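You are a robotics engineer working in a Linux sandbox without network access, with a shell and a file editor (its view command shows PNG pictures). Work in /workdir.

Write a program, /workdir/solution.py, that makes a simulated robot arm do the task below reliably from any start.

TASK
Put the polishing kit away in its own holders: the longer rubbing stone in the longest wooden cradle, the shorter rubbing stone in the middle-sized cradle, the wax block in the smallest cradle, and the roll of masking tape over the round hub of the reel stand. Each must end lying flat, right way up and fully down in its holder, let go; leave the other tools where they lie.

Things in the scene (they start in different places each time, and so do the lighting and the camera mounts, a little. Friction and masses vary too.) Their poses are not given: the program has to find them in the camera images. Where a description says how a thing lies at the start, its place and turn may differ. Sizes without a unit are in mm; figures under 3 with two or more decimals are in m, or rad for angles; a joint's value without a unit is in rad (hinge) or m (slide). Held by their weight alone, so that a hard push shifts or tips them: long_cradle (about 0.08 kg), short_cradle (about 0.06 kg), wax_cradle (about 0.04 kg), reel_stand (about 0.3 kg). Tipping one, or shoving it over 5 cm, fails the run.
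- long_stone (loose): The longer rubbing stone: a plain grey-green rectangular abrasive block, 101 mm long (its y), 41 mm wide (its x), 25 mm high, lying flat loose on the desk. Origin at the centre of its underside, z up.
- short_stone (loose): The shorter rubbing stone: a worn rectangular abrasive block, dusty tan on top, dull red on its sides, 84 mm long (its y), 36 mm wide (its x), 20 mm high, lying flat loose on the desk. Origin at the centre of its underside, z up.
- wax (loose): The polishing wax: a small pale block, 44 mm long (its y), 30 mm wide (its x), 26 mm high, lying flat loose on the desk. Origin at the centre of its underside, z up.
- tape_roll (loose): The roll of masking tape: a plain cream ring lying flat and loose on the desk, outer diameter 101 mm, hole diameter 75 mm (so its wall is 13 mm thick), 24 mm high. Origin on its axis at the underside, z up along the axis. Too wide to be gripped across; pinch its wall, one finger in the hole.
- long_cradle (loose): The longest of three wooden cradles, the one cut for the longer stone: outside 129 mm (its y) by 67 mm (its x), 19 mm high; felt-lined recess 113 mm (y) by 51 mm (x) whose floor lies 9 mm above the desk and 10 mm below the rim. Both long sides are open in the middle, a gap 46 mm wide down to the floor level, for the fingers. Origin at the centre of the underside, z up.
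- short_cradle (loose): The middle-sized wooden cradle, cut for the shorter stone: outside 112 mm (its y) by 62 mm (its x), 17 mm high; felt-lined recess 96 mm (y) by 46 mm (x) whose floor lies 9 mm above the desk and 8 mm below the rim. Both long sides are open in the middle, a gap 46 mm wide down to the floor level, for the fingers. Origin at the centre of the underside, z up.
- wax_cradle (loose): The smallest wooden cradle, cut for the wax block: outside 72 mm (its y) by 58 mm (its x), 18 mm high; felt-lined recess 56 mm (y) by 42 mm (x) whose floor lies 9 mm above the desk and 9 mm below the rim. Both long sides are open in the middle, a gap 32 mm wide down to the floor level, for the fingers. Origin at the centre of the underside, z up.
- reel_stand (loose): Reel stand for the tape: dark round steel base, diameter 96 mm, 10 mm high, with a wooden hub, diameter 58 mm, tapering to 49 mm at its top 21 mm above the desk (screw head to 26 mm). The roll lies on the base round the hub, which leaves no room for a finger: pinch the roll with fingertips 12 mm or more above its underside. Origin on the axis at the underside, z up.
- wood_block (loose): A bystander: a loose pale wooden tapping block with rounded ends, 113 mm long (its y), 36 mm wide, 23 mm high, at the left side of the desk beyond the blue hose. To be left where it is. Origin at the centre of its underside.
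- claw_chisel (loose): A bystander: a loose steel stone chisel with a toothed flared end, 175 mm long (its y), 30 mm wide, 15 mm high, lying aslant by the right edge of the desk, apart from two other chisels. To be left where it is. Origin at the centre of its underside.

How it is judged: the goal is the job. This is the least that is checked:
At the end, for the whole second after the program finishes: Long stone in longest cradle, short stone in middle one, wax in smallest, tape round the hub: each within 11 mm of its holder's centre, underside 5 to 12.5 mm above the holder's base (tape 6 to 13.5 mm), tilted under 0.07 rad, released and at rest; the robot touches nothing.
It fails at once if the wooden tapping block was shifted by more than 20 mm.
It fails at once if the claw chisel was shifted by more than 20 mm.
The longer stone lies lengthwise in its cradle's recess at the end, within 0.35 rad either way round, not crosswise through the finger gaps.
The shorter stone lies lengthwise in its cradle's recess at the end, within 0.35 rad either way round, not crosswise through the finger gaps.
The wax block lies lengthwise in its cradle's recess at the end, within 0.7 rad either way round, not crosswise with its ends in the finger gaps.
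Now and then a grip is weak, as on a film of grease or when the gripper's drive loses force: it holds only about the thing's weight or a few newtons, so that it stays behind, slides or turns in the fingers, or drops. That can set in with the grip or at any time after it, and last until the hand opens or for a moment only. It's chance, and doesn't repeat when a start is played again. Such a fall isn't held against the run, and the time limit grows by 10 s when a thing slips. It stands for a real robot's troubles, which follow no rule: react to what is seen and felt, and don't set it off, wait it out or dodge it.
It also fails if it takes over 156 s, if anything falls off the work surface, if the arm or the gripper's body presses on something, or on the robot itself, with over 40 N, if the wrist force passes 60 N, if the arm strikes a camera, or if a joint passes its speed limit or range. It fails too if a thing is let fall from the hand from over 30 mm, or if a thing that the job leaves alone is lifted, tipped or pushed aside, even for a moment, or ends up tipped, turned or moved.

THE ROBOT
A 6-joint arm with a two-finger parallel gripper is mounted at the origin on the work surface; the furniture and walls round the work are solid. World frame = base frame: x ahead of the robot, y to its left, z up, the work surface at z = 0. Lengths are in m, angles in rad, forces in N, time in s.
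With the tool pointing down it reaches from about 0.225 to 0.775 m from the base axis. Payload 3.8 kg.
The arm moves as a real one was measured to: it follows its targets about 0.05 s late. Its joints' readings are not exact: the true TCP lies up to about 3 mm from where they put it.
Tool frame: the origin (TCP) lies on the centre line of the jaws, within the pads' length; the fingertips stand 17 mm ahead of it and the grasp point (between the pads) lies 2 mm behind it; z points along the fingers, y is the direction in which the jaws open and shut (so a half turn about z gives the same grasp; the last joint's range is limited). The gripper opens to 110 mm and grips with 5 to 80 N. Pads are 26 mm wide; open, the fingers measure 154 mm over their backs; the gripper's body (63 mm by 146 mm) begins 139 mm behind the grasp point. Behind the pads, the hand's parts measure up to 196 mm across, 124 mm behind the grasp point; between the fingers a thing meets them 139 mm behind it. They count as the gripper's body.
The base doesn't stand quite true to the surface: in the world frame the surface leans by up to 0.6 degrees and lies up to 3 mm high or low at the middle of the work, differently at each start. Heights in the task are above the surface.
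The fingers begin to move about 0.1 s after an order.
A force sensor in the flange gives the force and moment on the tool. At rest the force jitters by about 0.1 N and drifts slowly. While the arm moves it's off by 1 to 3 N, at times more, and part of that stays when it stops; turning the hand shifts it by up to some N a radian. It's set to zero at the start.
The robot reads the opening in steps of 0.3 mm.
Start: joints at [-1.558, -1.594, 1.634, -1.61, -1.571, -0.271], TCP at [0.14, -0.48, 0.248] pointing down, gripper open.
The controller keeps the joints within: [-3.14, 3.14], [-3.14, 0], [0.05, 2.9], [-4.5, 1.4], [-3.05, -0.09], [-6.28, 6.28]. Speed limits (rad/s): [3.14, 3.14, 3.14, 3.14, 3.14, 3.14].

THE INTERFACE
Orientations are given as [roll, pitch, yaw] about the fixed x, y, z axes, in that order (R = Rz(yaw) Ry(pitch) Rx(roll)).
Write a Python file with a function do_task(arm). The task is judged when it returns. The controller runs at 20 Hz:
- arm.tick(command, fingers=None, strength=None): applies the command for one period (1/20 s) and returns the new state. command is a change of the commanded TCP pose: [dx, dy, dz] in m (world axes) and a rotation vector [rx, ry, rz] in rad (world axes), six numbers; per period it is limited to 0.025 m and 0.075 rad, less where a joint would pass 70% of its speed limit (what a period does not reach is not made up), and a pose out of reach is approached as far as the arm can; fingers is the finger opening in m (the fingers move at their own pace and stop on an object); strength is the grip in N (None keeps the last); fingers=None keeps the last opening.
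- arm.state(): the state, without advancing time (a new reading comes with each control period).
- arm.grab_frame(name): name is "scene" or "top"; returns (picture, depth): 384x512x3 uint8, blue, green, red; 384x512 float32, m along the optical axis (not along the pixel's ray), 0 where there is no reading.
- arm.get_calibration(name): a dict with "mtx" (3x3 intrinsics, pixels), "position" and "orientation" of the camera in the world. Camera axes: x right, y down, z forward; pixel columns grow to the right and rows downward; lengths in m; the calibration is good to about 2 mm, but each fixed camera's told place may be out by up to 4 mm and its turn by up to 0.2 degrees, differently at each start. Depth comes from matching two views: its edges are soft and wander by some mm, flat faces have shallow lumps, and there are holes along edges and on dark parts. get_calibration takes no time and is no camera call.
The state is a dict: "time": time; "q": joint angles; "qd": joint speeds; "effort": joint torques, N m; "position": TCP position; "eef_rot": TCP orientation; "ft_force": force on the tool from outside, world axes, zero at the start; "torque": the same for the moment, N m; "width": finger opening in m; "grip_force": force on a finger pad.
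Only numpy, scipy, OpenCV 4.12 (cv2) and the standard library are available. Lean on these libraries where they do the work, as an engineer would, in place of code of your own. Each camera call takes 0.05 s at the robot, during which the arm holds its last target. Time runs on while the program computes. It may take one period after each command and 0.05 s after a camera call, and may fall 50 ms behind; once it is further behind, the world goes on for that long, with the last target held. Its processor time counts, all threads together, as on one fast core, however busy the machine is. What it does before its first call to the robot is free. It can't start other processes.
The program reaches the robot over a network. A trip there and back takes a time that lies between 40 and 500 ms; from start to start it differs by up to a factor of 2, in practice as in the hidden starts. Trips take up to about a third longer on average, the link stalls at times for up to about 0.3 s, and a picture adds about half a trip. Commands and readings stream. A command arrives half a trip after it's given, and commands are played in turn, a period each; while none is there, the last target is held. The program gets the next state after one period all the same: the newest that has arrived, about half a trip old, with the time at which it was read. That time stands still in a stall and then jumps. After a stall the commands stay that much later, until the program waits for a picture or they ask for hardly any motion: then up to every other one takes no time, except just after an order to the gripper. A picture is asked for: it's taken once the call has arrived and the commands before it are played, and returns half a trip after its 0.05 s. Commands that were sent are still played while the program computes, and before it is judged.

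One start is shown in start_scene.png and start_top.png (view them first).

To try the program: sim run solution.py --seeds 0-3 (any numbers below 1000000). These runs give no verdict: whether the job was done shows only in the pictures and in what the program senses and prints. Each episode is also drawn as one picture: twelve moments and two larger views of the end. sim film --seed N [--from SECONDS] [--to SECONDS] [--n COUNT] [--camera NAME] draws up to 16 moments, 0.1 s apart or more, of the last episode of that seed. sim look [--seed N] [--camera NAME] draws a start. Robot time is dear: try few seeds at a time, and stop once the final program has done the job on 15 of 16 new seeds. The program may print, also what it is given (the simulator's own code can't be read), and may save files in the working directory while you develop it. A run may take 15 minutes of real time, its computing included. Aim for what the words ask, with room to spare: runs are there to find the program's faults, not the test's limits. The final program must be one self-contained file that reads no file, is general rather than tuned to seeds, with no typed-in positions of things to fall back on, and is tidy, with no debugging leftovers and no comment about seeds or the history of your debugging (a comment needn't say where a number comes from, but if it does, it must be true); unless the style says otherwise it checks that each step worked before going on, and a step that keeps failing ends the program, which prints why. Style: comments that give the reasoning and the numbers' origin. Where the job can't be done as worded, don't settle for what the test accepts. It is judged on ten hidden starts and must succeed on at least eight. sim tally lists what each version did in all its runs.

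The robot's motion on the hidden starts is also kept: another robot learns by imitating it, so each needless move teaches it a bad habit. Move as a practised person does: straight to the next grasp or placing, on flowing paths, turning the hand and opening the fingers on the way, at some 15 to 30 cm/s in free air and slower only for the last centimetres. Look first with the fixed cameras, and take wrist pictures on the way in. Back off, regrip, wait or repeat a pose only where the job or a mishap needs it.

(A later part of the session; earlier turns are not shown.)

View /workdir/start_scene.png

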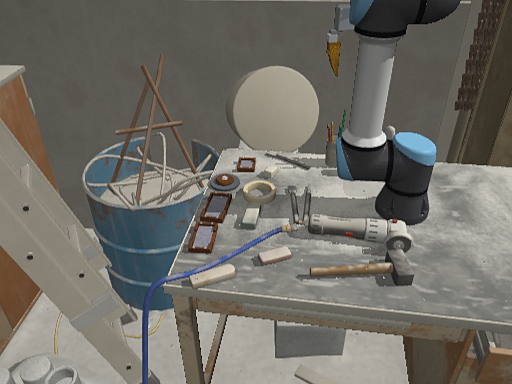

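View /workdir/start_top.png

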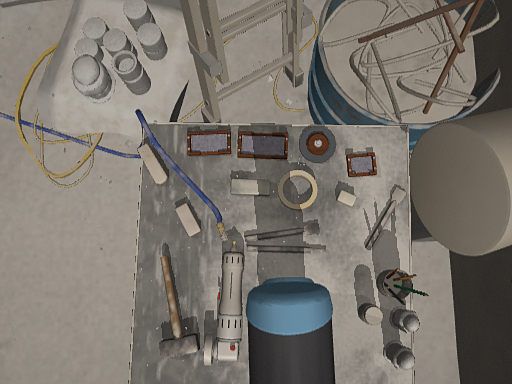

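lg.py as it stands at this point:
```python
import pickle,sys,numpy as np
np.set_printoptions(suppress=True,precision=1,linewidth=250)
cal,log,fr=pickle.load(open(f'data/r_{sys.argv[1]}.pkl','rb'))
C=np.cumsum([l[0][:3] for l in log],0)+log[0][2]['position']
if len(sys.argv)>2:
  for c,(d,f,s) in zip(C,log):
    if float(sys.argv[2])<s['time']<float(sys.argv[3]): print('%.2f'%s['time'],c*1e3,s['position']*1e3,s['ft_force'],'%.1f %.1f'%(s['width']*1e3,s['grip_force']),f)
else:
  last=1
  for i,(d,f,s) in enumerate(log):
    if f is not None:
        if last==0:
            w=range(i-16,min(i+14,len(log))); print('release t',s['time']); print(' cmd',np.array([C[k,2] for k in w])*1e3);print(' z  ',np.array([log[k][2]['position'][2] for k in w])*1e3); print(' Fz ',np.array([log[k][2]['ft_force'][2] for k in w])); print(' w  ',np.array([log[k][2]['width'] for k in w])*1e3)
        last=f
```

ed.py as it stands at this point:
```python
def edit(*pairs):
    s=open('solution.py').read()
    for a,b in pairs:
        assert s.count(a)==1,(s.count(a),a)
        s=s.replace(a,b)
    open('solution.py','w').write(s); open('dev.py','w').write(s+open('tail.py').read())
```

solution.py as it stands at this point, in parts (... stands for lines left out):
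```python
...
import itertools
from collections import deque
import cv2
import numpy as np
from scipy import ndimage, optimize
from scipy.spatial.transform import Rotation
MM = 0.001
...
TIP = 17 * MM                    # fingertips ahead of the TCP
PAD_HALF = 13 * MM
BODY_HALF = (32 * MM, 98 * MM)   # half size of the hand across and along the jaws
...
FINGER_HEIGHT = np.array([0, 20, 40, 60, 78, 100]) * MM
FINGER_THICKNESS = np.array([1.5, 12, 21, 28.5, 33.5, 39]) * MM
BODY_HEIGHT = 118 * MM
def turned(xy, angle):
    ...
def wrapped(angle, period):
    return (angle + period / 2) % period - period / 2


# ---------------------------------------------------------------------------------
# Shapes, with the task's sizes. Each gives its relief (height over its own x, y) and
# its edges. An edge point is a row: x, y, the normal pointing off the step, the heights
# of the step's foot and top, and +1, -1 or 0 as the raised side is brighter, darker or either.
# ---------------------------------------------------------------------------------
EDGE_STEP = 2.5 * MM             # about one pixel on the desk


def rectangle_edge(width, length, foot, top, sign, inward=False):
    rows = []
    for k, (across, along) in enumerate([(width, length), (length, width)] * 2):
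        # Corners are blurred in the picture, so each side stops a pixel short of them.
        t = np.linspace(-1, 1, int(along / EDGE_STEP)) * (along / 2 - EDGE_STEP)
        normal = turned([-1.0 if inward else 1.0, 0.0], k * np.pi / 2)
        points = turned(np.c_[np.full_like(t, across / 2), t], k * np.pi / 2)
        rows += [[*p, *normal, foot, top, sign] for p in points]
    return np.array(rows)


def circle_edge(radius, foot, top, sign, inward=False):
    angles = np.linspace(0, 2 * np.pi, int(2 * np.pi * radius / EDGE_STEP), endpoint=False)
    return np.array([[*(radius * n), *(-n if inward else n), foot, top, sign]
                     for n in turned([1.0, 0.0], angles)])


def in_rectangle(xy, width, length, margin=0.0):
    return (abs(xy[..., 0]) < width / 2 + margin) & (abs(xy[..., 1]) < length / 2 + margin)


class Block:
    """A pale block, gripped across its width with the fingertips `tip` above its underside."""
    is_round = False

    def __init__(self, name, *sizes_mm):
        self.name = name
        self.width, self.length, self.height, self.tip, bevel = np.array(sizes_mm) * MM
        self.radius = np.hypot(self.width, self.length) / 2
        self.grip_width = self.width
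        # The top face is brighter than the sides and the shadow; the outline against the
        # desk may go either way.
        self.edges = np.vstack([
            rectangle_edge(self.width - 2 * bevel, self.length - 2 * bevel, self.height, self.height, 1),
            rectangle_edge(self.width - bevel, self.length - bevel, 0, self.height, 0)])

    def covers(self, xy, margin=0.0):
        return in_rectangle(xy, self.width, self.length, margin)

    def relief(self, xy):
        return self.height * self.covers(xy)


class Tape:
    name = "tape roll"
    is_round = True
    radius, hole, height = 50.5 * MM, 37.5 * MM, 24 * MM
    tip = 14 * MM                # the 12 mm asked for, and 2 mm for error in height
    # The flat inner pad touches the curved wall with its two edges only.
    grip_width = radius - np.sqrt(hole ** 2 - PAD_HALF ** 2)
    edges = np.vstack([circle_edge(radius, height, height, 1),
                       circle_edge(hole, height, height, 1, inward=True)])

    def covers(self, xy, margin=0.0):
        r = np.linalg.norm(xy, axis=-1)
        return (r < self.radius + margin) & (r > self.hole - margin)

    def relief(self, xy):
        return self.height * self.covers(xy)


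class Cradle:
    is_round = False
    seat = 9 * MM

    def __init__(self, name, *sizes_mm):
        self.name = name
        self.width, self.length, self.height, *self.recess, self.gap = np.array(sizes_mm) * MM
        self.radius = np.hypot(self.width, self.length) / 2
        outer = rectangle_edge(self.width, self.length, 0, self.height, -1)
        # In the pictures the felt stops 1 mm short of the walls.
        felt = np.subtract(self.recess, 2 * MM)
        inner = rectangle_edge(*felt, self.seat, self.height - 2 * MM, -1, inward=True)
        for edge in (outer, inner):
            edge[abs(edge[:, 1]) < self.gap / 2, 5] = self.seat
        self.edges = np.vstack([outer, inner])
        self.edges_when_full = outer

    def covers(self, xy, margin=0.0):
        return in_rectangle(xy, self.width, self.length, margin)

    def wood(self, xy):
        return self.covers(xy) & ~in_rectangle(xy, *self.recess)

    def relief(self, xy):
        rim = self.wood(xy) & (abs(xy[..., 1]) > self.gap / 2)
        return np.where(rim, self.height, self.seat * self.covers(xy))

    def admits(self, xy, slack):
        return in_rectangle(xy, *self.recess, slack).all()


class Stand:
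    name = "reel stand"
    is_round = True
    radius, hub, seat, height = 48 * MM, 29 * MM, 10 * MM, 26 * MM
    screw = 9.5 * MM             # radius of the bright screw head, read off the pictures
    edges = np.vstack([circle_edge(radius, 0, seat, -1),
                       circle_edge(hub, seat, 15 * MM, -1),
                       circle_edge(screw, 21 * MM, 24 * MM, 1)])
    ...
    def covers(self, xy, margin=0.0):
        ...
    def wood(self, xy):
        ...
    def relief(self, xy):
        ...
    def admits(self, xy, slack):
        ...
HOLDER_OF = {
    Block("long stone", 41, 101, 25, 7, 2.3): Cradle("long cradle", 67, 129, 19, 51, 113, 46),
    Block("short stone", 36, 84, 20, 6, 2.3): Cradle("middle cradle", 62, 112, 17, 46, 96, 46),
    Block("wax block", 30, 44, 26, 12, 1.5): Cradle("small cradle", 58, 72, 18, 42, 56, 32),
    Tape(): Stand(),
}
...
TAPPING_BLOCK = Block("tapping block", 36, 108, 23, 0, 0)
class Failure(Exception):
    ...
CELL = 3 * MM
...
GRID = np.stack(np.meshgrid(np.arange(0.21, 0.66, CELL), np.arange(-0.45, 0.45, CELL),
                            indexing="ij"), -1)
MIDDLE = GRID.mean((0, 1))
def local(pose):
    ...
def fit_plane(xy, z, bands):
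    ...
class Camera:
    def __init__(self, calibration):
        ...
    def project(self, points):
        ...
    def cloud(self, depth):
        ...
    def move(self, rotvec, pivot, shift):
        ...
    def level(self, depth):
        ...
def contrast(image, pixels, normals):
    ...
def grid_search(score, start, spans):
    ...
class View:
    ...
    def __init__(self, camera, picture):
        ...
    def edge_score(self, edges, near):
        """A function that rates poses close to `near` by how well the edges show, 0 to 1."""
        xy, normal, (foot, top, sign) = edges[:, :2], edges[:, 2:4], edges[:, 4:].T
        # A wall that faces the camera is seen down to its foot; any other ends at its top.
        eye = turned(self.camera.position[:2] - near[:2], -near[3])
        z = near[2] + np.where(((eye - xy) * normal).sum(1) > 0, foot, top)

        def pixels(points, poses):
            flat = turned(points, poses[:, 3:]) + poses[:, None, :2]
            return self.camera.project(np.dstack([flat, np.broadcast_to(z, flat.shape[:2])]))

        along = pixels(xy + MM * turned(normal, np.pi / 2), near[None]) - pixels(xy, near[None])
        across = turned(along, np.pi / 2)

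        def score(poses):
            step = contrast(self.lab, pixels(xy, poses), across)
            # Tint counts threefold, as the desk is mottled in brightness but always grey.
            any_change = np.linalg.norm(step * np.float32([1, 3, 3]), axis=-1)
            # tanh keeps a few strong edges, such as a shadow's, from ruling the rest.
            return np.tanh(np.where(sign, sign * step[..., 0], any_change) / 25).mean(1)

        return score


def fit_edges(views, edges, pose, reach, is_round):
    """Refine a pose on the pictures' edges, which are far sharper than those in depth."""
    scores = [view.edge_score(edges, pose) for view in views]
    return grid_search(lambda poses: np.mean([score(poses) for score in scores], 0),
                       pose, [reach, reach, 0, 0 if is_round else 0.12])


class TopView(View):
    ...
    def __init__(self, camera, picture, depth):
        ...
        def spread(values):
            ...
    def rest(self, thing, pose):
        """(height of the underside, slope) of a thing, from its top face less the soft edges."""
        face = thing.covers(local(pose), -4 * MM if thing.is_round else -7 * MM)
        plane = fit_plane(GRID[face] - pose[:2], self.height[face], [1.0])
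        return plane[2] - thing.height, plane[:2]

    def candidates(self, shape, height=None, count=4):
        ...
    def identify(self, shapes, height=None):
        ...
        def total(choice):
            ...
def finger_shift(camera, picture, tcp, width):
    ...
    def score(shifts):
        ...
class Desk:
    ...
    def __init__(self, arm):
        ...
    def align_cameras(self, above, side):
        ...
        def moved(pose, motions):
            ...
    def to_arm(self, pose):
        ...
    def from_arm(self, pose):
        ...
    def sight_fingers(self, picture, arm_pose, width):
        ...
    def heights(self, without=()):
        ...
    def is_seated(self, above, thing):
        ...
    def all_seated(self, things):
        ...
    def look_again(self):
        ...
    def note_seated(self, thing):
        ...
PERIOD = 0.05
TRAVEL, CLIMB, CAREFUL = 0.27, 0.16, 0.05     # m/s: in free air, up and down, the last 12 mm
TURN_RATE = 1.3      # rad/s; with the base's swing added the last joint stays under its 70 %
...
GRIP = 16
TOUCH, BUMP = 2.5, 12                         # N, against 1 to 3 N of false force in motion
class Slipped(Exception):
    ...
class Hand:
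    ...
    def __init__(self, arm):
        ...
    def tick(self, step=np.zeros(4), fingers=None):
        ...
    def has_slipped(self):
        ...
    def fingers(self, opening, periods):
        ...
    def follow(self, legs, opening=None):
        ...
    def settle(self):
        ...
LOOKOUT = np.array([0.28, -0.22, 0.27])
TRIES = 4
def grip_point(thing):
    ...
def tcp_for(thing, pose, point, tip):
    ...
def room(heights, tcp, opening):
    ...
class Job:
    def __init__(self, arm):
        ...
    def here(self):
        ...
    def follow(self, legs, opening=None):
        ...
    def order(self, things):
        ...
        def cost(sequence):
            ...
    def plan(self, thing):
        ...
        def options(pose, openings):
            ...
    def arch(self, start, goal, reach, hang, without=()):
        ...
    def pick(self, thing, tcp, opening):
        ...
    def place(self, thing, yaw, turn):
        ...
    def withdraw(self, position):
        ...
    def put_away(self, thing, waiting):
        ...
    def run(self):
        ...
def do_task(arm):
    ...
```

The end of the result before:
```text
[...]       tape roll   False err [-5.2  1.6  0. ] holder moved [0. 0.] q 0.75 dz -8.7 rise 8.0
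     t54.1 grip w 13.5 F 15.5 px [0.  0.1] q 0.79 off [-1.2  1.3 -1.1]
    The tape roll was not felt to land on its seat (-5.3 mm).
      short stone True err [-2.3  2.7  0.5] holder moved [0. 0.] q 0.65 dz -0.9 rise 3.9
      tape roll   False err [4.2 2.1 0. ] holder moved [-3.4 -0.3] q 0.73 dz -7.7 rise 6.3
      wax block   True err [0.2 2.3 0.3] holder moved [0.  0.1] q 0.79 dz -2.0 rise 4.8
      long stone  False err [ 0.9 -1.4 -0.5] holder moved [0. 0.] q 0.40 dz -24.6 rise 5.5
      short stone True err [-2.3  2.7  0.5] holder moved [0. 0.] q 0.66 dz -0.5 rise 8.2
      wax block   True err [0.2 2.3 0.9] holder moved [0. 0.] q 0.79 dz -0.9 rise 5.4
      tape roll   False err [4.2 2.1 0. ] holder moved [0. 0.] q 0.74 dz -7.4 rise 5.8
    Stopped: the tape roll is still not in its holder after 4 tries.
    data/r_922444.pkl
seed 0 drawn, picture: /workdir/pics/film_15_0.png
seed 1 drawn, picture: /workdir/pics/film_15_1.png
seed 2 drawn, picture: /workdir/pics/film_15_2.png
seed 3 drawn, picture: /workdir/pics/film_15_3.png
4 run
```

```bash
cd /workdir; cat > off.py <<'E'
from solution import *
import pickle,sys,time,glob
cv2.setNumThreads(1)
np.set_printoptions(suppress=True,linewidth=220,precision=1)
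class Fake:
    def __init__(s,cal,fr): s.cal=cal; s.fr=fr
    def get_calibration(s,n): return s.cal[n]
    def grab_frame(s,n): return s.fr[n]
def load(i):
    cal,log,fr=pickle.load(open(f'data/r_{i}.pkl','rb')); return Desk(Fake(cal,{f[0]:f[1] for f in fr[:2]})),log,fr
def crop(im,cam,items,k=6,R=32):
    c=np.rint(cam.project(items[0][1][:3]+[0,0,.015])).astype(int); o=cv2.resize(im[c[1]-R:c[1]+R,c[0]-R:c[0]+R],None,fx=k,fy=k,interpolation=cv2.INTER_CUBIC)
    for sh,p in items:
        if sh is None: continue
        e=sh.edges[::2]; eye=turned(cam.position[:2]-p[:2],-p[3]); z=p[2]+np.where(((eye-e[:,:2])*e[:,2:4]).sum(1)>0,e[:,4],e[:,5])
        for u in cam.project(np.c_[turned(e[:,:2],p[3])+p[:2],z]): cv2.circle(o,tuple(np.rint((u-c+R+.5)*k-.5).astype(int)),1,(0,255,0),-1)
    return o
def sheet(o,n=5,name='a.png'):
    o=list(o)
    while len(o)%n:o.append(o[0]*0)
    cv2.imwrite(name,np.vstack([np.hstack(o[i:i+n]) for i in range(0,len(o),n)]))
TH=list(HOLDER_OF)
E
mkdir -p data/old; cp data/r_* data/old/; cat > t4.py <<'E'
from off import *
D,log,fr=load('473662'); print([(i,f[0],round(f[2]['time'],1)) for i,f in enumerate(fr)])
L,S,W,T=TH; o=[]
for t,g,e in((L,2,-2),(S,10,-2),(T,4,-2)):
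    h=HOLDER_OF[t]; it=[(t,D.pose[t])]; end=[(None,D.pose[h if t is not T else t])]
    o+=[crop(fr[0][1][0],D.top,it),crop(fr[1][1][0],D.scene,it),crop(fr[g][1][0],D.scene,it),crop(fr[e][1][0],D.top,end),crop(fr[e+1][1][0],D.scene,end)]
sheet(o)
E
python3 t4.py; python3 lg.py 473662 5.5 8.3 | awk 'NR%2'; echo; python3 lg.py 473662 23.9 25.6;echo; python3 lg.py 327561 15.2 16.8; echo; python3 lg.py 922444 22.2 23.3
```

View /workdir/a.png

```text
[(0, 'top', 0.3), (1, 'scene', 0.7), (2, 'scene', 5.8), (3, 'scene', 10.6), (4, 'scene', 15.8), (5, 'top', 19.5), (6, 'scene', 19.9), (7, 'scene', 23.9), (8, 'top', 27.3), (9, 'scene', 27.7), (10, 'scene', 31.8), (11, 'scene', 39.0), (12, 'top', 42.7), (13, 'scene', 43.1), (14, 'scene', 47.6), (15, 'top', 51.3), (16, 'scene', 51.7), (17, 'scene', 56.4), (18, 'top', 60.1), (19, 'scene', 60.6)]
5.88 [ 399.6 -151.6   22.4] [ 399.6 -151.6   22.5] [-1.9 -0.3  1.9] 39.2 16.0 None
5.97 [ 399.6 -151.6   22.9] [ 399.6 -151.6   22.5] [-1.9 -0.5  1.9] 39.2 16.0 None
6.08 [ 399.6 -151.6   26.1] [ 399.6 -151.6   22.5] [-1.7 -0.6  2. ] 39.2 16.0 None
6.17 [ 400.  -151.4   33.9] [ 399.6 -151.6   22.5] [-1.6 -0.7  1. ] 39.2 16.0 None
6.26 [ 403.1 -149.6   45.2] [ 399.5 -151.5   22.8] [-0.7 -1.2 -2.2] 39.2 16.0 None
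6.37 [ 412.3 -144.3   55.9] [ 399.3 -151.3   24.7] [-0.9 -0.1 -3.7] 39.2 16.0 None
6.47 [ 428.8 -134.7   63.3] [ 399.5 -151.2   31.1] [-0.9 -0.2 -3.6] 39.2 16.0 None
6.53 [ 450.2 -122.3   67.5] [ 400.3 -150.8   36.9] [-1.1 -2.3 -4.3] 39.2 16.0 None
6.62 [ 473.3 -109.    69. ] [ 405.1 -148.2   48.4] [-3.4 -3.  -3. ] 39.2 16.0 None
6.78 [496.4 -95.7  67.9] [ 425.2 -136.9   62.1] [-1.7 -0.4 -3. ] 39.2 16.0 None
6.87 [517.7 -83.4  64.1] [ 444.  -126.    66.6] [-0.3 -1.  -1. ] 39.2 16.0 None
6.97 [533.8 -74.1  57.6] [ 468.8 -111.6   68.8] [-1.8 -1.8 -3.2] 39.2 16.0 None
7.08 [542.6 -69.   49.6] [ 487.5 -100.7   68.4] [-4.  -2.5 -2.9] 39.2 16.0 None
7.16 [545.4 -67.4  41.9] [504.8 -90.8  66.6] [ 1.3 -0.7 -0.9] 39.2 16.0 None
7.26 [545.7 -67.2  36.5] [524.6 -79.3  61.7] [ 1.  -0.5 -1.5] 39.2 16.0 None
7.35 [545.7 -67.2  33.8] [537.1 -72.   55.1] [-0.   0.7 -2.8] 39.2 16.0 None
7.45 [545.7 -67.2  32.7] [543.8 -68.   46.8] [ 1.  -0.5 -2.9] 39.2 16.0 None
7.57 [545.7 -67.2  32.5] [545.4 -67.   38.8] [-0.1 -0.4 -2.7] 39.2 16.0 None
7.67 [545.7 -67.2  32.5] [545.4 -67.   34.6] [ 0.  -0.4 -3.1] 39.2 16.0 None
7.78 [545.7 -67.2  32.5] [545.5 -67.1  32.7] [-0.4 -0.1 -2.7] 39.2 16.0 None
7.86 [545.7 -67.2  32.5] [545.6 -67.1  32.4] [-1.6 -0.2  1.4] 39.2 16.0 0.051000000000000004
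7.92 [545.7 -67.2  32.5] [545.6 -67.2  32.4] [-1.4 -0.2  0.7] 39.2 16.0 None
8.07 [545.7 -67.2  32.6] [545.6 -67.1  32.4] [-1.1 -0.   0.2] 39.2 16.0 None
8.15 [545.7 -67.2  34.1] [545.6 -67.2  32.4] [-0.9 -0.1  0.2] 39.2 16.0 None
8.24 [545.7 -67.2  39.5] [545.7 -67.2  32.5] [-0.4 -0.4  0.1] 47.4 0.0 None

23.96 [428.5 116.3  25.7] [428.5 116.3  25.7] [-0.   1.3  0.1] 34.4 16.0 None
24.01 [428.5 116.3  25.8] [428.5 116.3  25.7] [-0.2  1.5  0. ] 34.4 16.0 None
24.07 [428.5 116.3  26.2] [428.5 116.3  25.7] [-0.2  1.3  0.2] 34.4 16.0 None
24.12 [428.5 116.3  27.3] [428.5 116.3  25.7] [0.1 1.4 0.2] 34.4 16.0 None
24.16 [428.5 116.3  29.4] [428.5 116.3  25.7] [-0.2  1.5  0.2] 34.4 16.0 None
24.21 [428.5 116.3  32.7] [428.5 116.3  25.7] [-0.3  1.4  0.1] 34.4 16.0 None
24.24 [428.5 116.3  37.4] [428.5 116.3  25.7] [-0.2  1.5  0.1] 34.4 16.0 None
24.32 [428.5 116.2  43.2] [428.5 116.3  25.7] [-0.2  1.5 -0.1] 34.4 16.0 None
24.38 [428.6 115.8  49.9] [428.4 116.3  25.8] [ 0.1  1.1 -1.2] 34.1 16.0 None
24.43 [429.  114.6  56.8] [428.4 116.3  26.2] [-0.3  1.2 -1.4] 34.1 16.0 None
24.44 [429.7 112.   63.3] [428.3 116.3  26.4] [-0.1  1.1 -1.7] 34.1 16.0 None
24.49 [431.  107.6  68.9] [428.3 116.3  27.8] [ 0.2  0.9 -1.4] 34.1 16.0 None
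24.58 [432.8 101.2  73.3] [428.2 116.3  33.1] [ 0.   0.7 -2.6] 32.7 15.9 None
24.63 [435.3  92.6  76.5] [428.3 116.4  38. ] [-0.1  0.5 -1.3] 18.3 0.0 None
24.66 [437.1  86.2  79. ] [428.3 116.2  40.8] [ 0.3  1.  -1. ] 10.7 0.0 None
24.71 [438.3  81.9  80.6] [428.5 115.9  47.2] [-1.1  0.5 -1.4] 3.7 0.0 None
24.77 [438.9  79.8  81.4] [429.  114.5  56.3] [ 0.6  2.5 -0.6] 0.8 0.0 None
24.82 [438.9  79.7  81.5] [429.8 112.   62.9] [-0.7  3.5 -0.2] 0.6 0.0 None
24.88 [438.6  79.2  81.8] [431.4 106.8  69.4] [-0.3  3.6  0.3] 0.6 0.0 None
24.93 [437.9  77.8  82.7] [433.3 100.1  73.8] [-0.7  3.6 -0. ] 0.6 0.0 None
24.94 [436.6  75.3  84.4] [433.7  98.8  74.4] [ 0.   4.6 -0.8] 0.6 0.0 None
24.99 [434.4  71.1  87.2] [435.9  91.1  77.4] [ 0.4  2.6 -0.3] 0.6 0.0 None
25.05 [431.3  65.3  91. ] [437.8  84.3  79.9] [-0.5  0.8 -0.8] 0.6 0.0 None
25.06 [427.3  57.8  95.8] [438.   83.5  80.1] [-0.4 -0.2  0.1] 0.6 0.0 None
25.06 [422.6  48.9 101.4] [438.   83.5  80.1] [-0.4 -0.2  0.1] 0.6 0.0 None
25.18 [417.4  39.1 107.5] [438.6  78.7  82.1] [ 0.8  1.9 -0.7] 0.6 0.0 None
25.27 [411.9  28.8 113.9] [436.8  75.8  84. ] [-0.5 -0.2  0.3] 0.6 0.0 None
25.32 [406.4  18.3 120.4] [436.6  75.1  84.6] [ 1.3  3.7 -1.8] 0.6 0.0 None
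25.35 [400.8   7.8 126.8] [436.   74.3  85.1] [ 0.1  2.4 -2.1] 0.6 0.0 None
25.40 [395.3  -2.6 133.3] [433.7  70.4  87.5] [ 1.   2.9 -1.5] 0.6 0.0 None
25.47 [389.7 -13.1 139.8] [429.3  62.   92.9] [-0.   2.1 -1. ] 0.6 0.0 None
25.52 [384.2 -23.6 146.2] [425.   53.9  98.1] [-0.1  1.9 -0.2] 0.6 0.0 None
25.58 [378.7 -34.1 152.7] [418.5  41.3 106.1] [0.6 1.7 0.2] 0.6 0.0 None

15.35 [419.2 118.7  28.6] [419.2 118.7  28.6] [ 4.2 -5.   0.4] 34.4 16.0 None
15.43 [419.2 118.7  28.7] [419.2 118.7  28.6] [ 4.3 -4.9  0.3] 34.4 16.0 None
15.47 [419.2 118.7  29.1] [419.2 118.7  28.6] [ 4.2 -4.9  0.1] 34.4 16.0 None
15.53 [419.2 118.7  30.2] [419.2 118.7  28.6] [ 4.1 -4.9  0.1] 34.4 16.0 None
15.57 [419.2 118.7  32.3] [419.2 118.7  28.6] [ 4.1 -4.9  0.5] 34.4 16.0 None
15.62 [419.3 118.7  35.5] [419.2 118.7  28.6] [ 4.3 -4.6  0.2] 34.4 16.0 None
15.65 [419.6 118.8  40. ] [419.2 118.7  28.6] [ 4.3 -5.   0.2] 34.4 16.0 None
15.70 [420.4 119.3  45.2] [419.1 118.7  28.7] [ 4.3 -5.  -1.2] 34.4 16.0 None
15.78 [422.2 120.2  50.7] [419.  118.6  30.1] [ 4.9 -5.  -2.3] 34.1 16.0 None
15.82 [425.1 121.7  56. ] [419.  118.6  31.3] [ 4.6 -5.4 -2.3] 34.1 16.0 None
15.86 [429.3 123.9  60.5] [419.  118.6  33.5] [ 4.6 -5.1 -2.6] 33.6 16.0 None
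15.93 [434.8 126.8  64. ] [419.2 118.8  38.8] [ 3.9 -5.1 -1.2] 29.6 12.2 None
15.97 [441.4 130.3  66.7] [420.1 119.2  43.9] [ 3.7 -4.7 -1. ] 10.4 0.0 None
16.02 [446.4 132.8  68.7] [421.7 120.   49.4] [ 3.7 -6.3 -0.1] 3.7 0.0 None
16.07 [449.7 134.6  70.1] [424.5 121.4  54.8] [ 3.9 -5.6  0.7] 1.1 0.0 None
16.12 [451.3 135.4  70.7] [428.5 123.5  59.5] [ 3.7 -5.3 -0.1] 0.6 0.0 None
16.16 [451.3 135.4  70.8] [431.8 125.2  62.2] [ 4.3 -4.1  0.7] 0.6 0.0 None
16.19 [451.3 135.4  71.2] [434.5 126.4  64. ] [ 7.7 -3.4  1.7] 0.6 0.0 None
16.24 [451.2 135.2  72.3] [436.6 127.7  64.9] [ 1.4 -6.4 -2.1] 0.6 0.0 None
16.30 [450.9 134.5  74.2] [442.5 130.9  67.3] [ 4.6 -5.2 -0.4] 0.6 0.0 None
16.37 [450.1 132.8  77.2] [448.5 133.9  69.7] [ 5.3 -4.5  0.2] 0.6 0.0 None
16.40 [448.6 129.6  81.3] [450.3 134.8  70.3] [ 3.6 -4.2  0.5] 0.6 0.0 None
16.40 [446.3 124.7  86.2] [450.3 134.8  70.3] [ 3.6 -4.2  0.5] 0.6 0.0 None
16.53 [443.1 118.   91.7] [451.2 135.2  72.3] [ 3.8 -3.1 -0.7] 0.6 0.0 None
16.58 [439.2 109.7  97.6] [451.  134.7  73.8] [ 3.7 -3.9  0.5] 0.6 0.0 None
16.62 [434.6 100.  103.6] [450.9 134.4  74.4] [ 4.4 -2.8 -1.9] 0.6 0.0 None
16.67 [429.6  89.5 109.5] [450.  133.1  76.5] [ 4.3 -2.  -1.1] 0.6 0.0 None
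16.68 [424.5  78.5 115.3] [449.6 132.3  77.6] [ 3.4 -2.5 -1.1] 0.6 0.0 None
16.73 [419.3  67.5 121.1] [448.1 128.9  81.7] [ 4.7 -1.5 -0.6] 0.6 0.0 None

22.36 [424.3  98.9  22.6] [424.3  98.9  22.6] [-0.3 -0.3  0.3] 40.0 6.8 None
22.41 [424.3  98.9  22.7] [424.3  98.9  22.6] [-0.1 -0.4  0.4] 40.0 6.8 None
22.44 [424.3  98.9  23.1] [424.3  98.9  22.6] [-0.1 -0.3  0.2] 40.0 6.8 None
22.49 [424.3  98.9  24.2] [424.3  98.9  22.6] [-0.2 -0.4  0.2] 40.0 6.8 None
22.56 [424.3  98.9  26.3] [424.3  98.9  22.6] [-0.1 -0.4  0.4] 40.0 6.8 None
22.61 [424.3  98.9  29.6] [424.3  98.9  22.6] [-0.1 -0.5  0.3] 40.0 6.8 None
22.64 [424.3  98.9  34.3] [424.3  98.9  22.6] [ 0.1 -0.4  0.1] 40.0 6.8 None
22.69 [424.3  98.8  40.1] [424.3  98.9  22.6] [ 0.4 -0.4 -0.6] 40.0 6.8 None
22.73 [424.4  98.5  46.9] [424.2  98.9  22.8] [ 0.4 -0.1 -0.6] 40.0 6.8 None
22.78 [424.8  97.4  53.9] [424.2  98.9  23.5] [ 1.  -0.1 -1. ] 40.0 6.8 None
22.86 [425.5  95.1  60.5] [424.2  98.9  26.2] [ 1.  -0.4 -2.3] 40.0 6.8 None
22.92 [426.8  91.   66.2] [424.1  98.9  30.1] [ 0.5  0.3 -1.1] 39.8 6.8 None
22.97 [428.8  84.8  70.9] [424.1  98.9  34.9] [ 0.8 -0.3 -1.3] 38.9 6.7 None
22.99 [431.4  76.6  74.4] [424.2  98.8  37.5] [-1.  -1.   0.9] 38.1 6.7 None
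23.04 [434.6  66.5  76.9] [424.5  98.7  41.7] [ 1.   0.4 -2.5] 20.3 0.0 None
23.08 [437.   59.   78.8] [424.2  98.4  46.4] [-0.9  0.8 -1.8] 8.5 0.0 None
23.13 [438.6  53.9  80. ] [424.7  97.4  53.3] [ 0.3  0.6 -0.1] 2.8 0.0 None
23.21 [439.4  51.4  80.7] [426.2  93.3  63.1] [0.1 0.7 0.7] 0.6 0.0 None
23.26 [439.3  51.3  80.8] [427.9  88.3  68.5] [-0.3  1.4  0.3] 0.6 0.0 None
```

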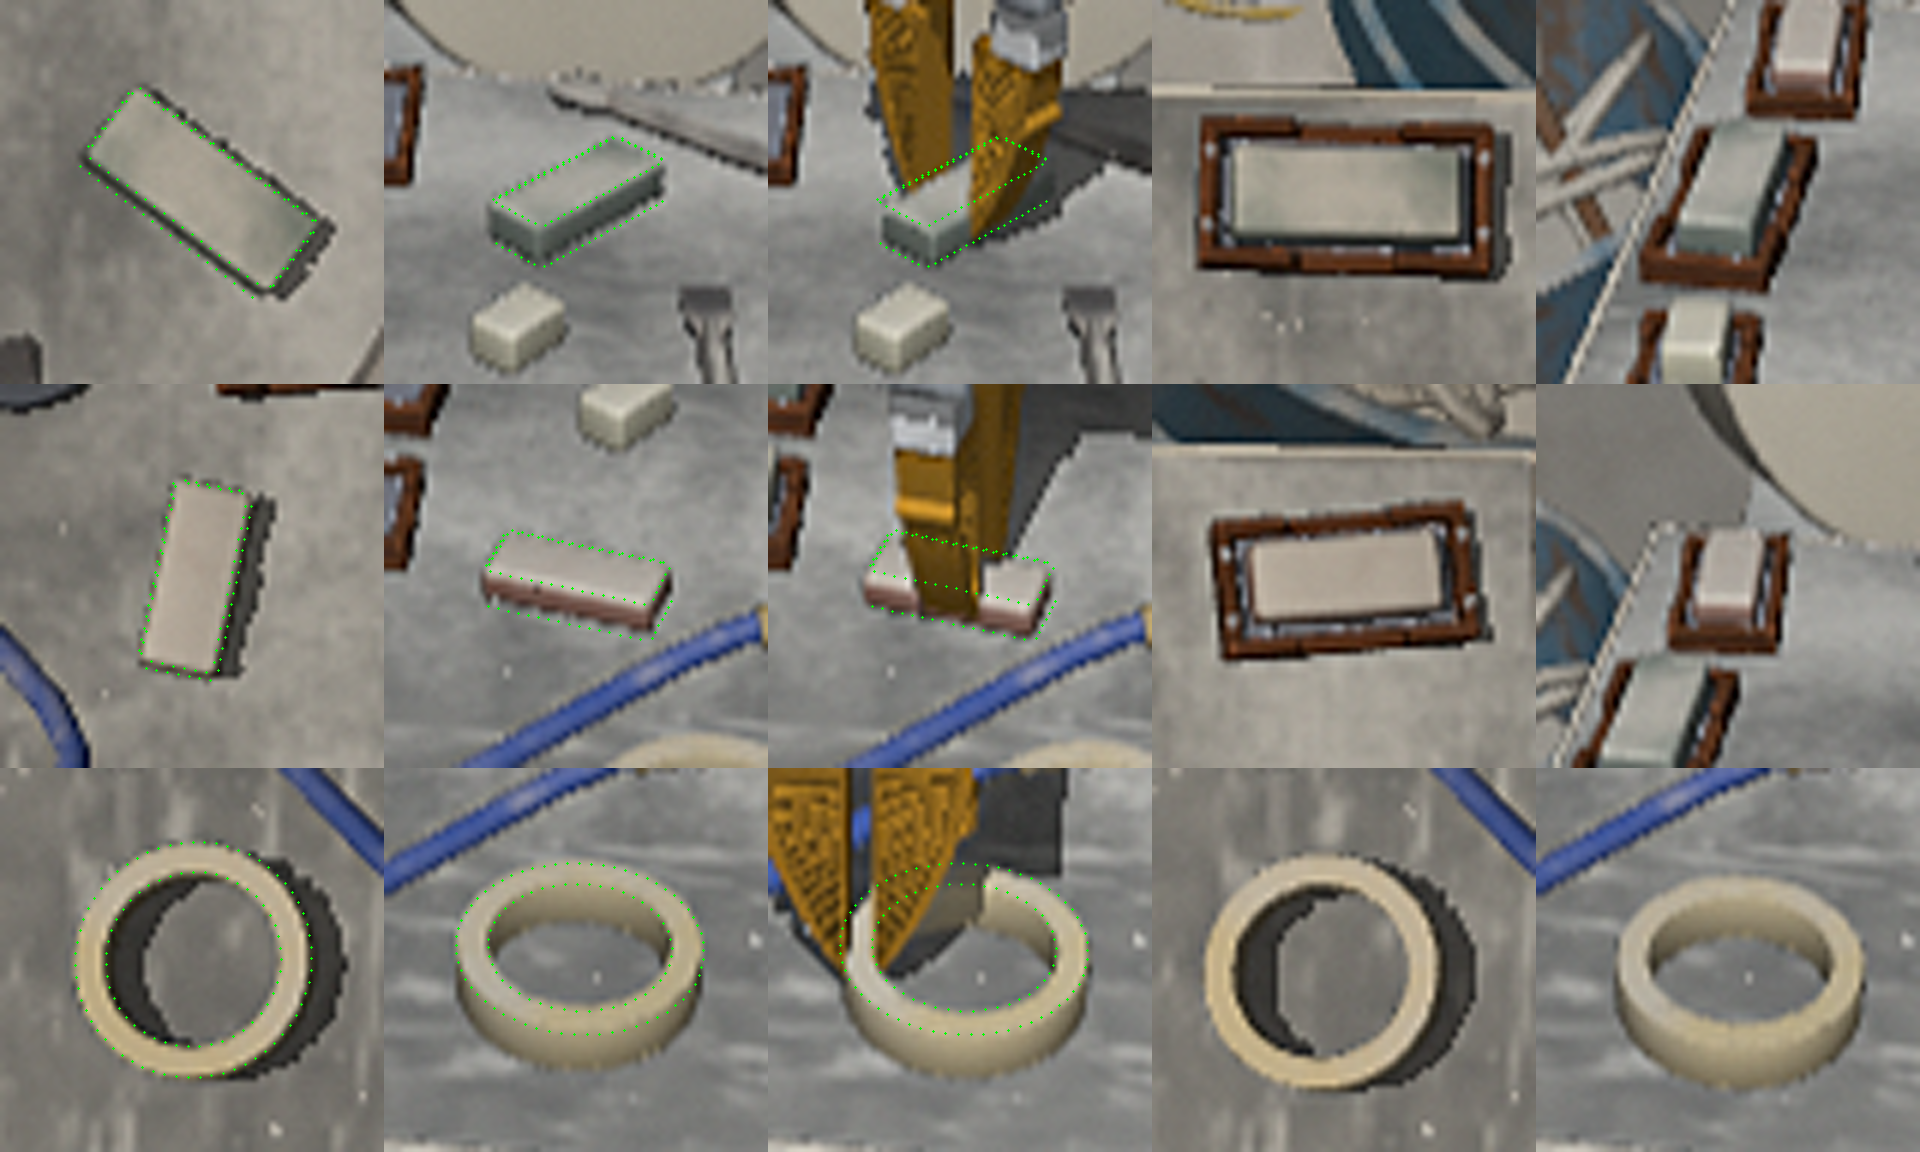

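```bash
cd /workdir; python3 - <<'E'
from ed import edit
s=open('solution.py').read()
def between(a,b): i=s.index(a); return s[i:s.index(b,i)]
edit(
("and +1, -1 or 0 as the raised side is brighter, darker or either.","and how the raised side looks beside the other."),
("EDGE_STEP = 2.5","BRIGHTER, DARKER, REDDER, DIFFERENT = range(4)\nEDGE_STEP = 2.5"),
("def rectangle_edge(width, length, foot, top, sign,","def rectangle_edge(width, length, foot, top, look,"),
("foot, top, sign] for p","foot, top, look] for p"),
("def circle_edge(radius, foot, top, sign,","def circle_edge(radius, foot, top, look,"),
("else n), foot, top, sign]","else n), foot, top, look]"),
(between("        self.edges = np.vstack([\n            rectangle_edge(self.width - 2","\n    def covers"),
'''        self.face = rectangle_edge(self.width - 2 * bevel, self.length - 2 * bevel,
                                   self.height, self.height, BRIGHTER)
        outline = rectangle_edge(self.width - bevel, self.length - bevel, 0, self.height, DIFFERENT)
        self.edges = np.vstack([self.face, outline])
'''),
(between("    # The flat inner pad touches","\n    def covers"),
'''    grip_width = 14 * MM         # the 13 mm wall, and a little more for flat pads on a curve
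    depth_bias = -6 * MM         # measured: soft edges eat into the height of so thin a wall
    edges = face = np.vstack([circle_edge(radius - 0.5 * MM, height, height, BRIGHTER),
                              circle_edge(hole + 0.5 * MM, height, height, BRIGHTER, inward=True)])
'''),
('''above its underside."""
    is_round = False
''','''above its underside."""
    is_round = False
    depth_bias = -1 * MM         # measured: how far off the depth picture puts the top face
'''),
("self.length, 0, self.height, -1)","self.length, 0, self.height, DARKER)"),
(between("        inner = rectangle_edge(*felt","\n    def covers"),
'''        inner = rectangle_edge(*felt, self.seat, self.height - 2 * MM, DARKER, inward=True)
        # With the felt covered, a shadow would pass for the dark rim, but it is not red.
        rim = np.vstack([rectangle_edge(self.width - MM, self.length - MM, self.height, self.height, REDDER),
                         rectangle_edge(*self.recess, self.height, self.height, REDDER, inward=True)])
        self.edges, self.edges_when_full = np.vstack([outer, inner]), rim
        for edges in (self.edges, rim):
            in_gap = abs(edges[:, 1]) < self.gap / 2
            edges[in_gap, 4:6] = np.minimum(edges[in_gap, 4:6], self.seat)
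'''),
("0, seat, -1)","0, seat, DARKER)"),("15 * MM, -1)","15 * MM, REDDER)"),("24 * MM, 1)])","24 * MM, BRIGHTER)])"),
("(foot, top, sign) = edges","(foot, top, look) = edges"),
('''            return np.tanh(np.where(sign, sign * step[..., 0], any_change) / 25).mean(1)''',
'''            strength = np.choose(look.astype(int), [step[..., 0], -step[..., 0], 3 * step[..., 1], any_change])
            return np.tanh(strength / 25).mean(1)'''),
("def fit_edges(views, edges, pose, reach, is_round):","def fit_edges(views, edges, pose, reach, is_round, rise=0.0):"),
("[reach, reach, 0, 0 if is_round","[reach, reach, rise, 0 if is_round"),
("return plane[2] - thing.height, plane[:2]","return plane[2] - thing.height - thing.depth_bias, plane[:2]"),
)
E
cat > t5.py <<'E'
from off import *
for i,seated in(('327561',[2,3]),('473662',[0,1,2]),('922444',[1,2,3])):
    D,log,fr=load(i)
    A=TopView(D.top,*fr[0][1]); S=View(D.scene,fr[1][1][0])
    print(i,'start: depth z',np.array([A.rest(t,D.pose[t])[0] for t in TH])*1e3,'stereo z',np.array([fit_edges([A,S],t.face,D.pose[t],2*MM,True,6*MM)[0][2] for t in TH])*1e3,'rim',*[(fit_edges([A],h.edges_when_full,D.pose[h],4*MM,h.is_round)[0]-D.pose[h])[:2]*1e3 for h in HOLDER_OF.values()])
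    for k in [k for k in range(2,len(fr)-1) if fr[k][0]=='top' and fr[k+1][0]=='scene' and fr[k][3]==fr[k+1][3]][::3]:
        A=TopView(D.top,*fr[k][1]); S=View(D.scene,fr[k+1][1][0])
        for j,t in enumerate(TH):
            h=HOLDER_OF[t]; home,hq=fit_edges([A],h.edges_when_full,D.pose[h],4*MM,h.is_round)
            p,c=fit_edges([A],t.face,home+[0,0,h.seat,0],7*MM,t.is_round); z,l=A.rest(t,p)
            p2,c2=fit_edges([S],t.face,p,0,True,6*MM);p3,c3=fit_edges([A,S],t.face,p,1.5*MM,True,6*MM)
            print('  %-12s'%t.name,j in seated,'holder',(home-D.pose[h])[[0,1,3]]*[1e3,1e3,57],'%.2f'%hq,'err',(p-home)[[0,1,3]]*[1e3,1e3,57],'q %.2f depth dz %.1f stereo dz %.1f q %.2f  joint %.1f'%(c,(z-h.seat)*1e3,(p2[2]-h.seat)*1e3,c2,(p3[2]-h.seat)*1e3))
E
python3 t5.py
```

```text
327561 start: depth z [ 1.7 -0.4 -1.  -0.7] stereo z [-8.3 -8.3 -8.3 -8.3] rim [-0.8  0.4] [-0.6 -0.3] [-0.8  1.2] [0.4 0.2]
  long stone   False holder [-0.8  0.5 -0.5] 0.71 err [ 1.2 -4.5  0.5] q 0.39 depth dz -24.3 stereo dz -8.3 q 0.08  joint -8.3
  short stone  False holder [-0.7 -0.3  0.5] 0.70 err [ 2.3  4.3 -1.2] q 0.38 depth dz -18.2 stereo dz -8.3 q 0.09  joint -8.3
  wax block    True holder [-0.9  1.1 -0.5] 0.72 err [ 1.1 -1.6  0.7] q 0.83 depth dz 0.3 stereo dz -8.3 q 0.61  joint -8.3
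  tape roll    True holder [0.4 0.3 0. ] 0.74 err [-1.3  2.3  0. ] q 0.72 depth dz -0.1 stereo dz -8.3 q 0.73  joint -8.3
  long stone   False holder [-0.8  0.5 -0.5] 0.71 err [ 1.2 -4.5  0.5] q 0.39 depth dz -26.0 stereo dz -8.3 q 0.08  joint -8.3
  short stone  False holder [-0.7 -0.2  0.3] 0.70 err [ 2.3  4.5 -1. ] q 0.39 depth dz -17.3 stereo dz -8.3 q 0.09  joint -8.3
  wax block    True holder [-0.8  1.2 -0.3] 0.72 err [ 0.5 -0.9  0.7] q 0.82 depth dz -0.4 stereo dz -8.3 q 0.58  joint -8.3
  tape roll    True holder [-0.7  1.5  0. ] 0.74 err [-3.2  2.1  0. ] q 0.73 depth dz -1.3 stereo dz -8.3 q 0.71  joint -8.3
473662 start: depth z [ 0.6 -1.6 -1.7  2. ] stereo z [-8.3 -8.3 -8.3 -8.3] rim [-0.9  0.6] [-0.8  2.1] [-0.8  0.6] [0.5 1.1]
  long stone   True holder [-0.8  0.4  0. ] 0.79 err [-2.1  0.9  1.6] q 0.75 depth dz -0.7 stereo dz -8.3 q 0.64  joint -8.3
  short stone  True holder [-0.8  2.1  0. ] 0.76 err [2.5 7.9 0. ] q 0.39 depth dz -20.7 stereo dz -8.3 q 0.14  joint -8.3
  wax block    True holder [-0.9  0.4  0.7] 0.75 err [-1.1  0.   0. ] q 0.85 depth dz -1.5 stereo dz -8.3 q 0.65  joint -8.3
  tape roll    False holder [0.5 1.1 0. ] 0.74 err [-3.   5.6  0. ] q 0.15 depth dz -22.7 stereo dz -8.3 q 0.04  joint -8.3
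  long stone   True holder [-0.8  0.4  0. ] 0.78 err [-2.1  0.9  1.6] q 0.75 depth dz 0.4 stereo dz -8.3 q 0.65  joint -8.3
  short stone  True holder [-0.4  1.9  0. ] 0.76 err [-0.4  1.8 -0.5] q 0.81 depth dz -2.1 stereo dz -8.3 q 0.65  joint -8.3
  wax block    True holder [-0.7  0.5  0.9] 0.75 err [-1.4 -0.2 -0.7] q 0.85 depth dz -1.1 stereo dz -8.3 q 0.65  joint -8.3
  tape roll    False holder [0.5 1.1 0. ] 0.74 err [-3.   5.6  0. ] q 0.15 depth dz -22.5 stereo dz -8.3 q 0.04  joint -8.3
922444 start: depth z [ 0.3 -2.9 -1.8  1.5] stereo z [-8.3 -8.3 -8.3 -8.3] rim [-1.2  0.5] [-1.  -0.6] [-0.8  0.1] [0.2 0. ]
  long stone   False holder [-1.2  0.5  0. ] 0.81 err [ 1.8 -2.7 -0.3] q 0.40 depth dz -24.4 stereo dz -8.3 q 0.06  joint -8.3
  short stone  True holder [-0.6 -0.6 -0.5] 0.83 err [-1.3 -0.7  1.4] q 0.68 depth dz -0.2 stereo dz -8.3 q 0.66  joint -8.3
  wax block    True holder [-0.9  0.2  0. ] 0.81 err [1.1 2.3 0.4] q 0.80 depth dz -0.3 stereo dz -8.3 q 0.73  joint -8.3
  tape roll    True holder [0.2 0.  0. ] 0.81 err [0.3 2.  0. ] q 0.75 depth dz -2.8 stereo dz -8.3 q 0.81  joint -8.3
  long stone   False holder [-1.2  0.5  0. ] 0.81 err [ 1.8 -2.5 -0.3] q 0.40 depth dz -23.6 stereo dz -8.3 q 0.06  joint -8.3
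  short stone  True holder [-0.6 -0.6 -0.5] 0.83 err [-1.3 -0.7  1.4] q 0.68 depth dz 0.6 stereo dz -8.3 q 0.67  joint -8.3
  wax block    True holder [-0.8  0.3  0. ] 0.81 err [ 0.9  2.3 -0.5] q 0.79 depth dz 0.1 stereo dz -8.3 q 0.73  joint -8.3
  tape roll    True holder [-2.7  0.8  0. ] 0.80 err [4.  1.6 0. ] q 0.75 depth dz -1.5 stereo dz -8.3 q 0.82  joint -8.3
```

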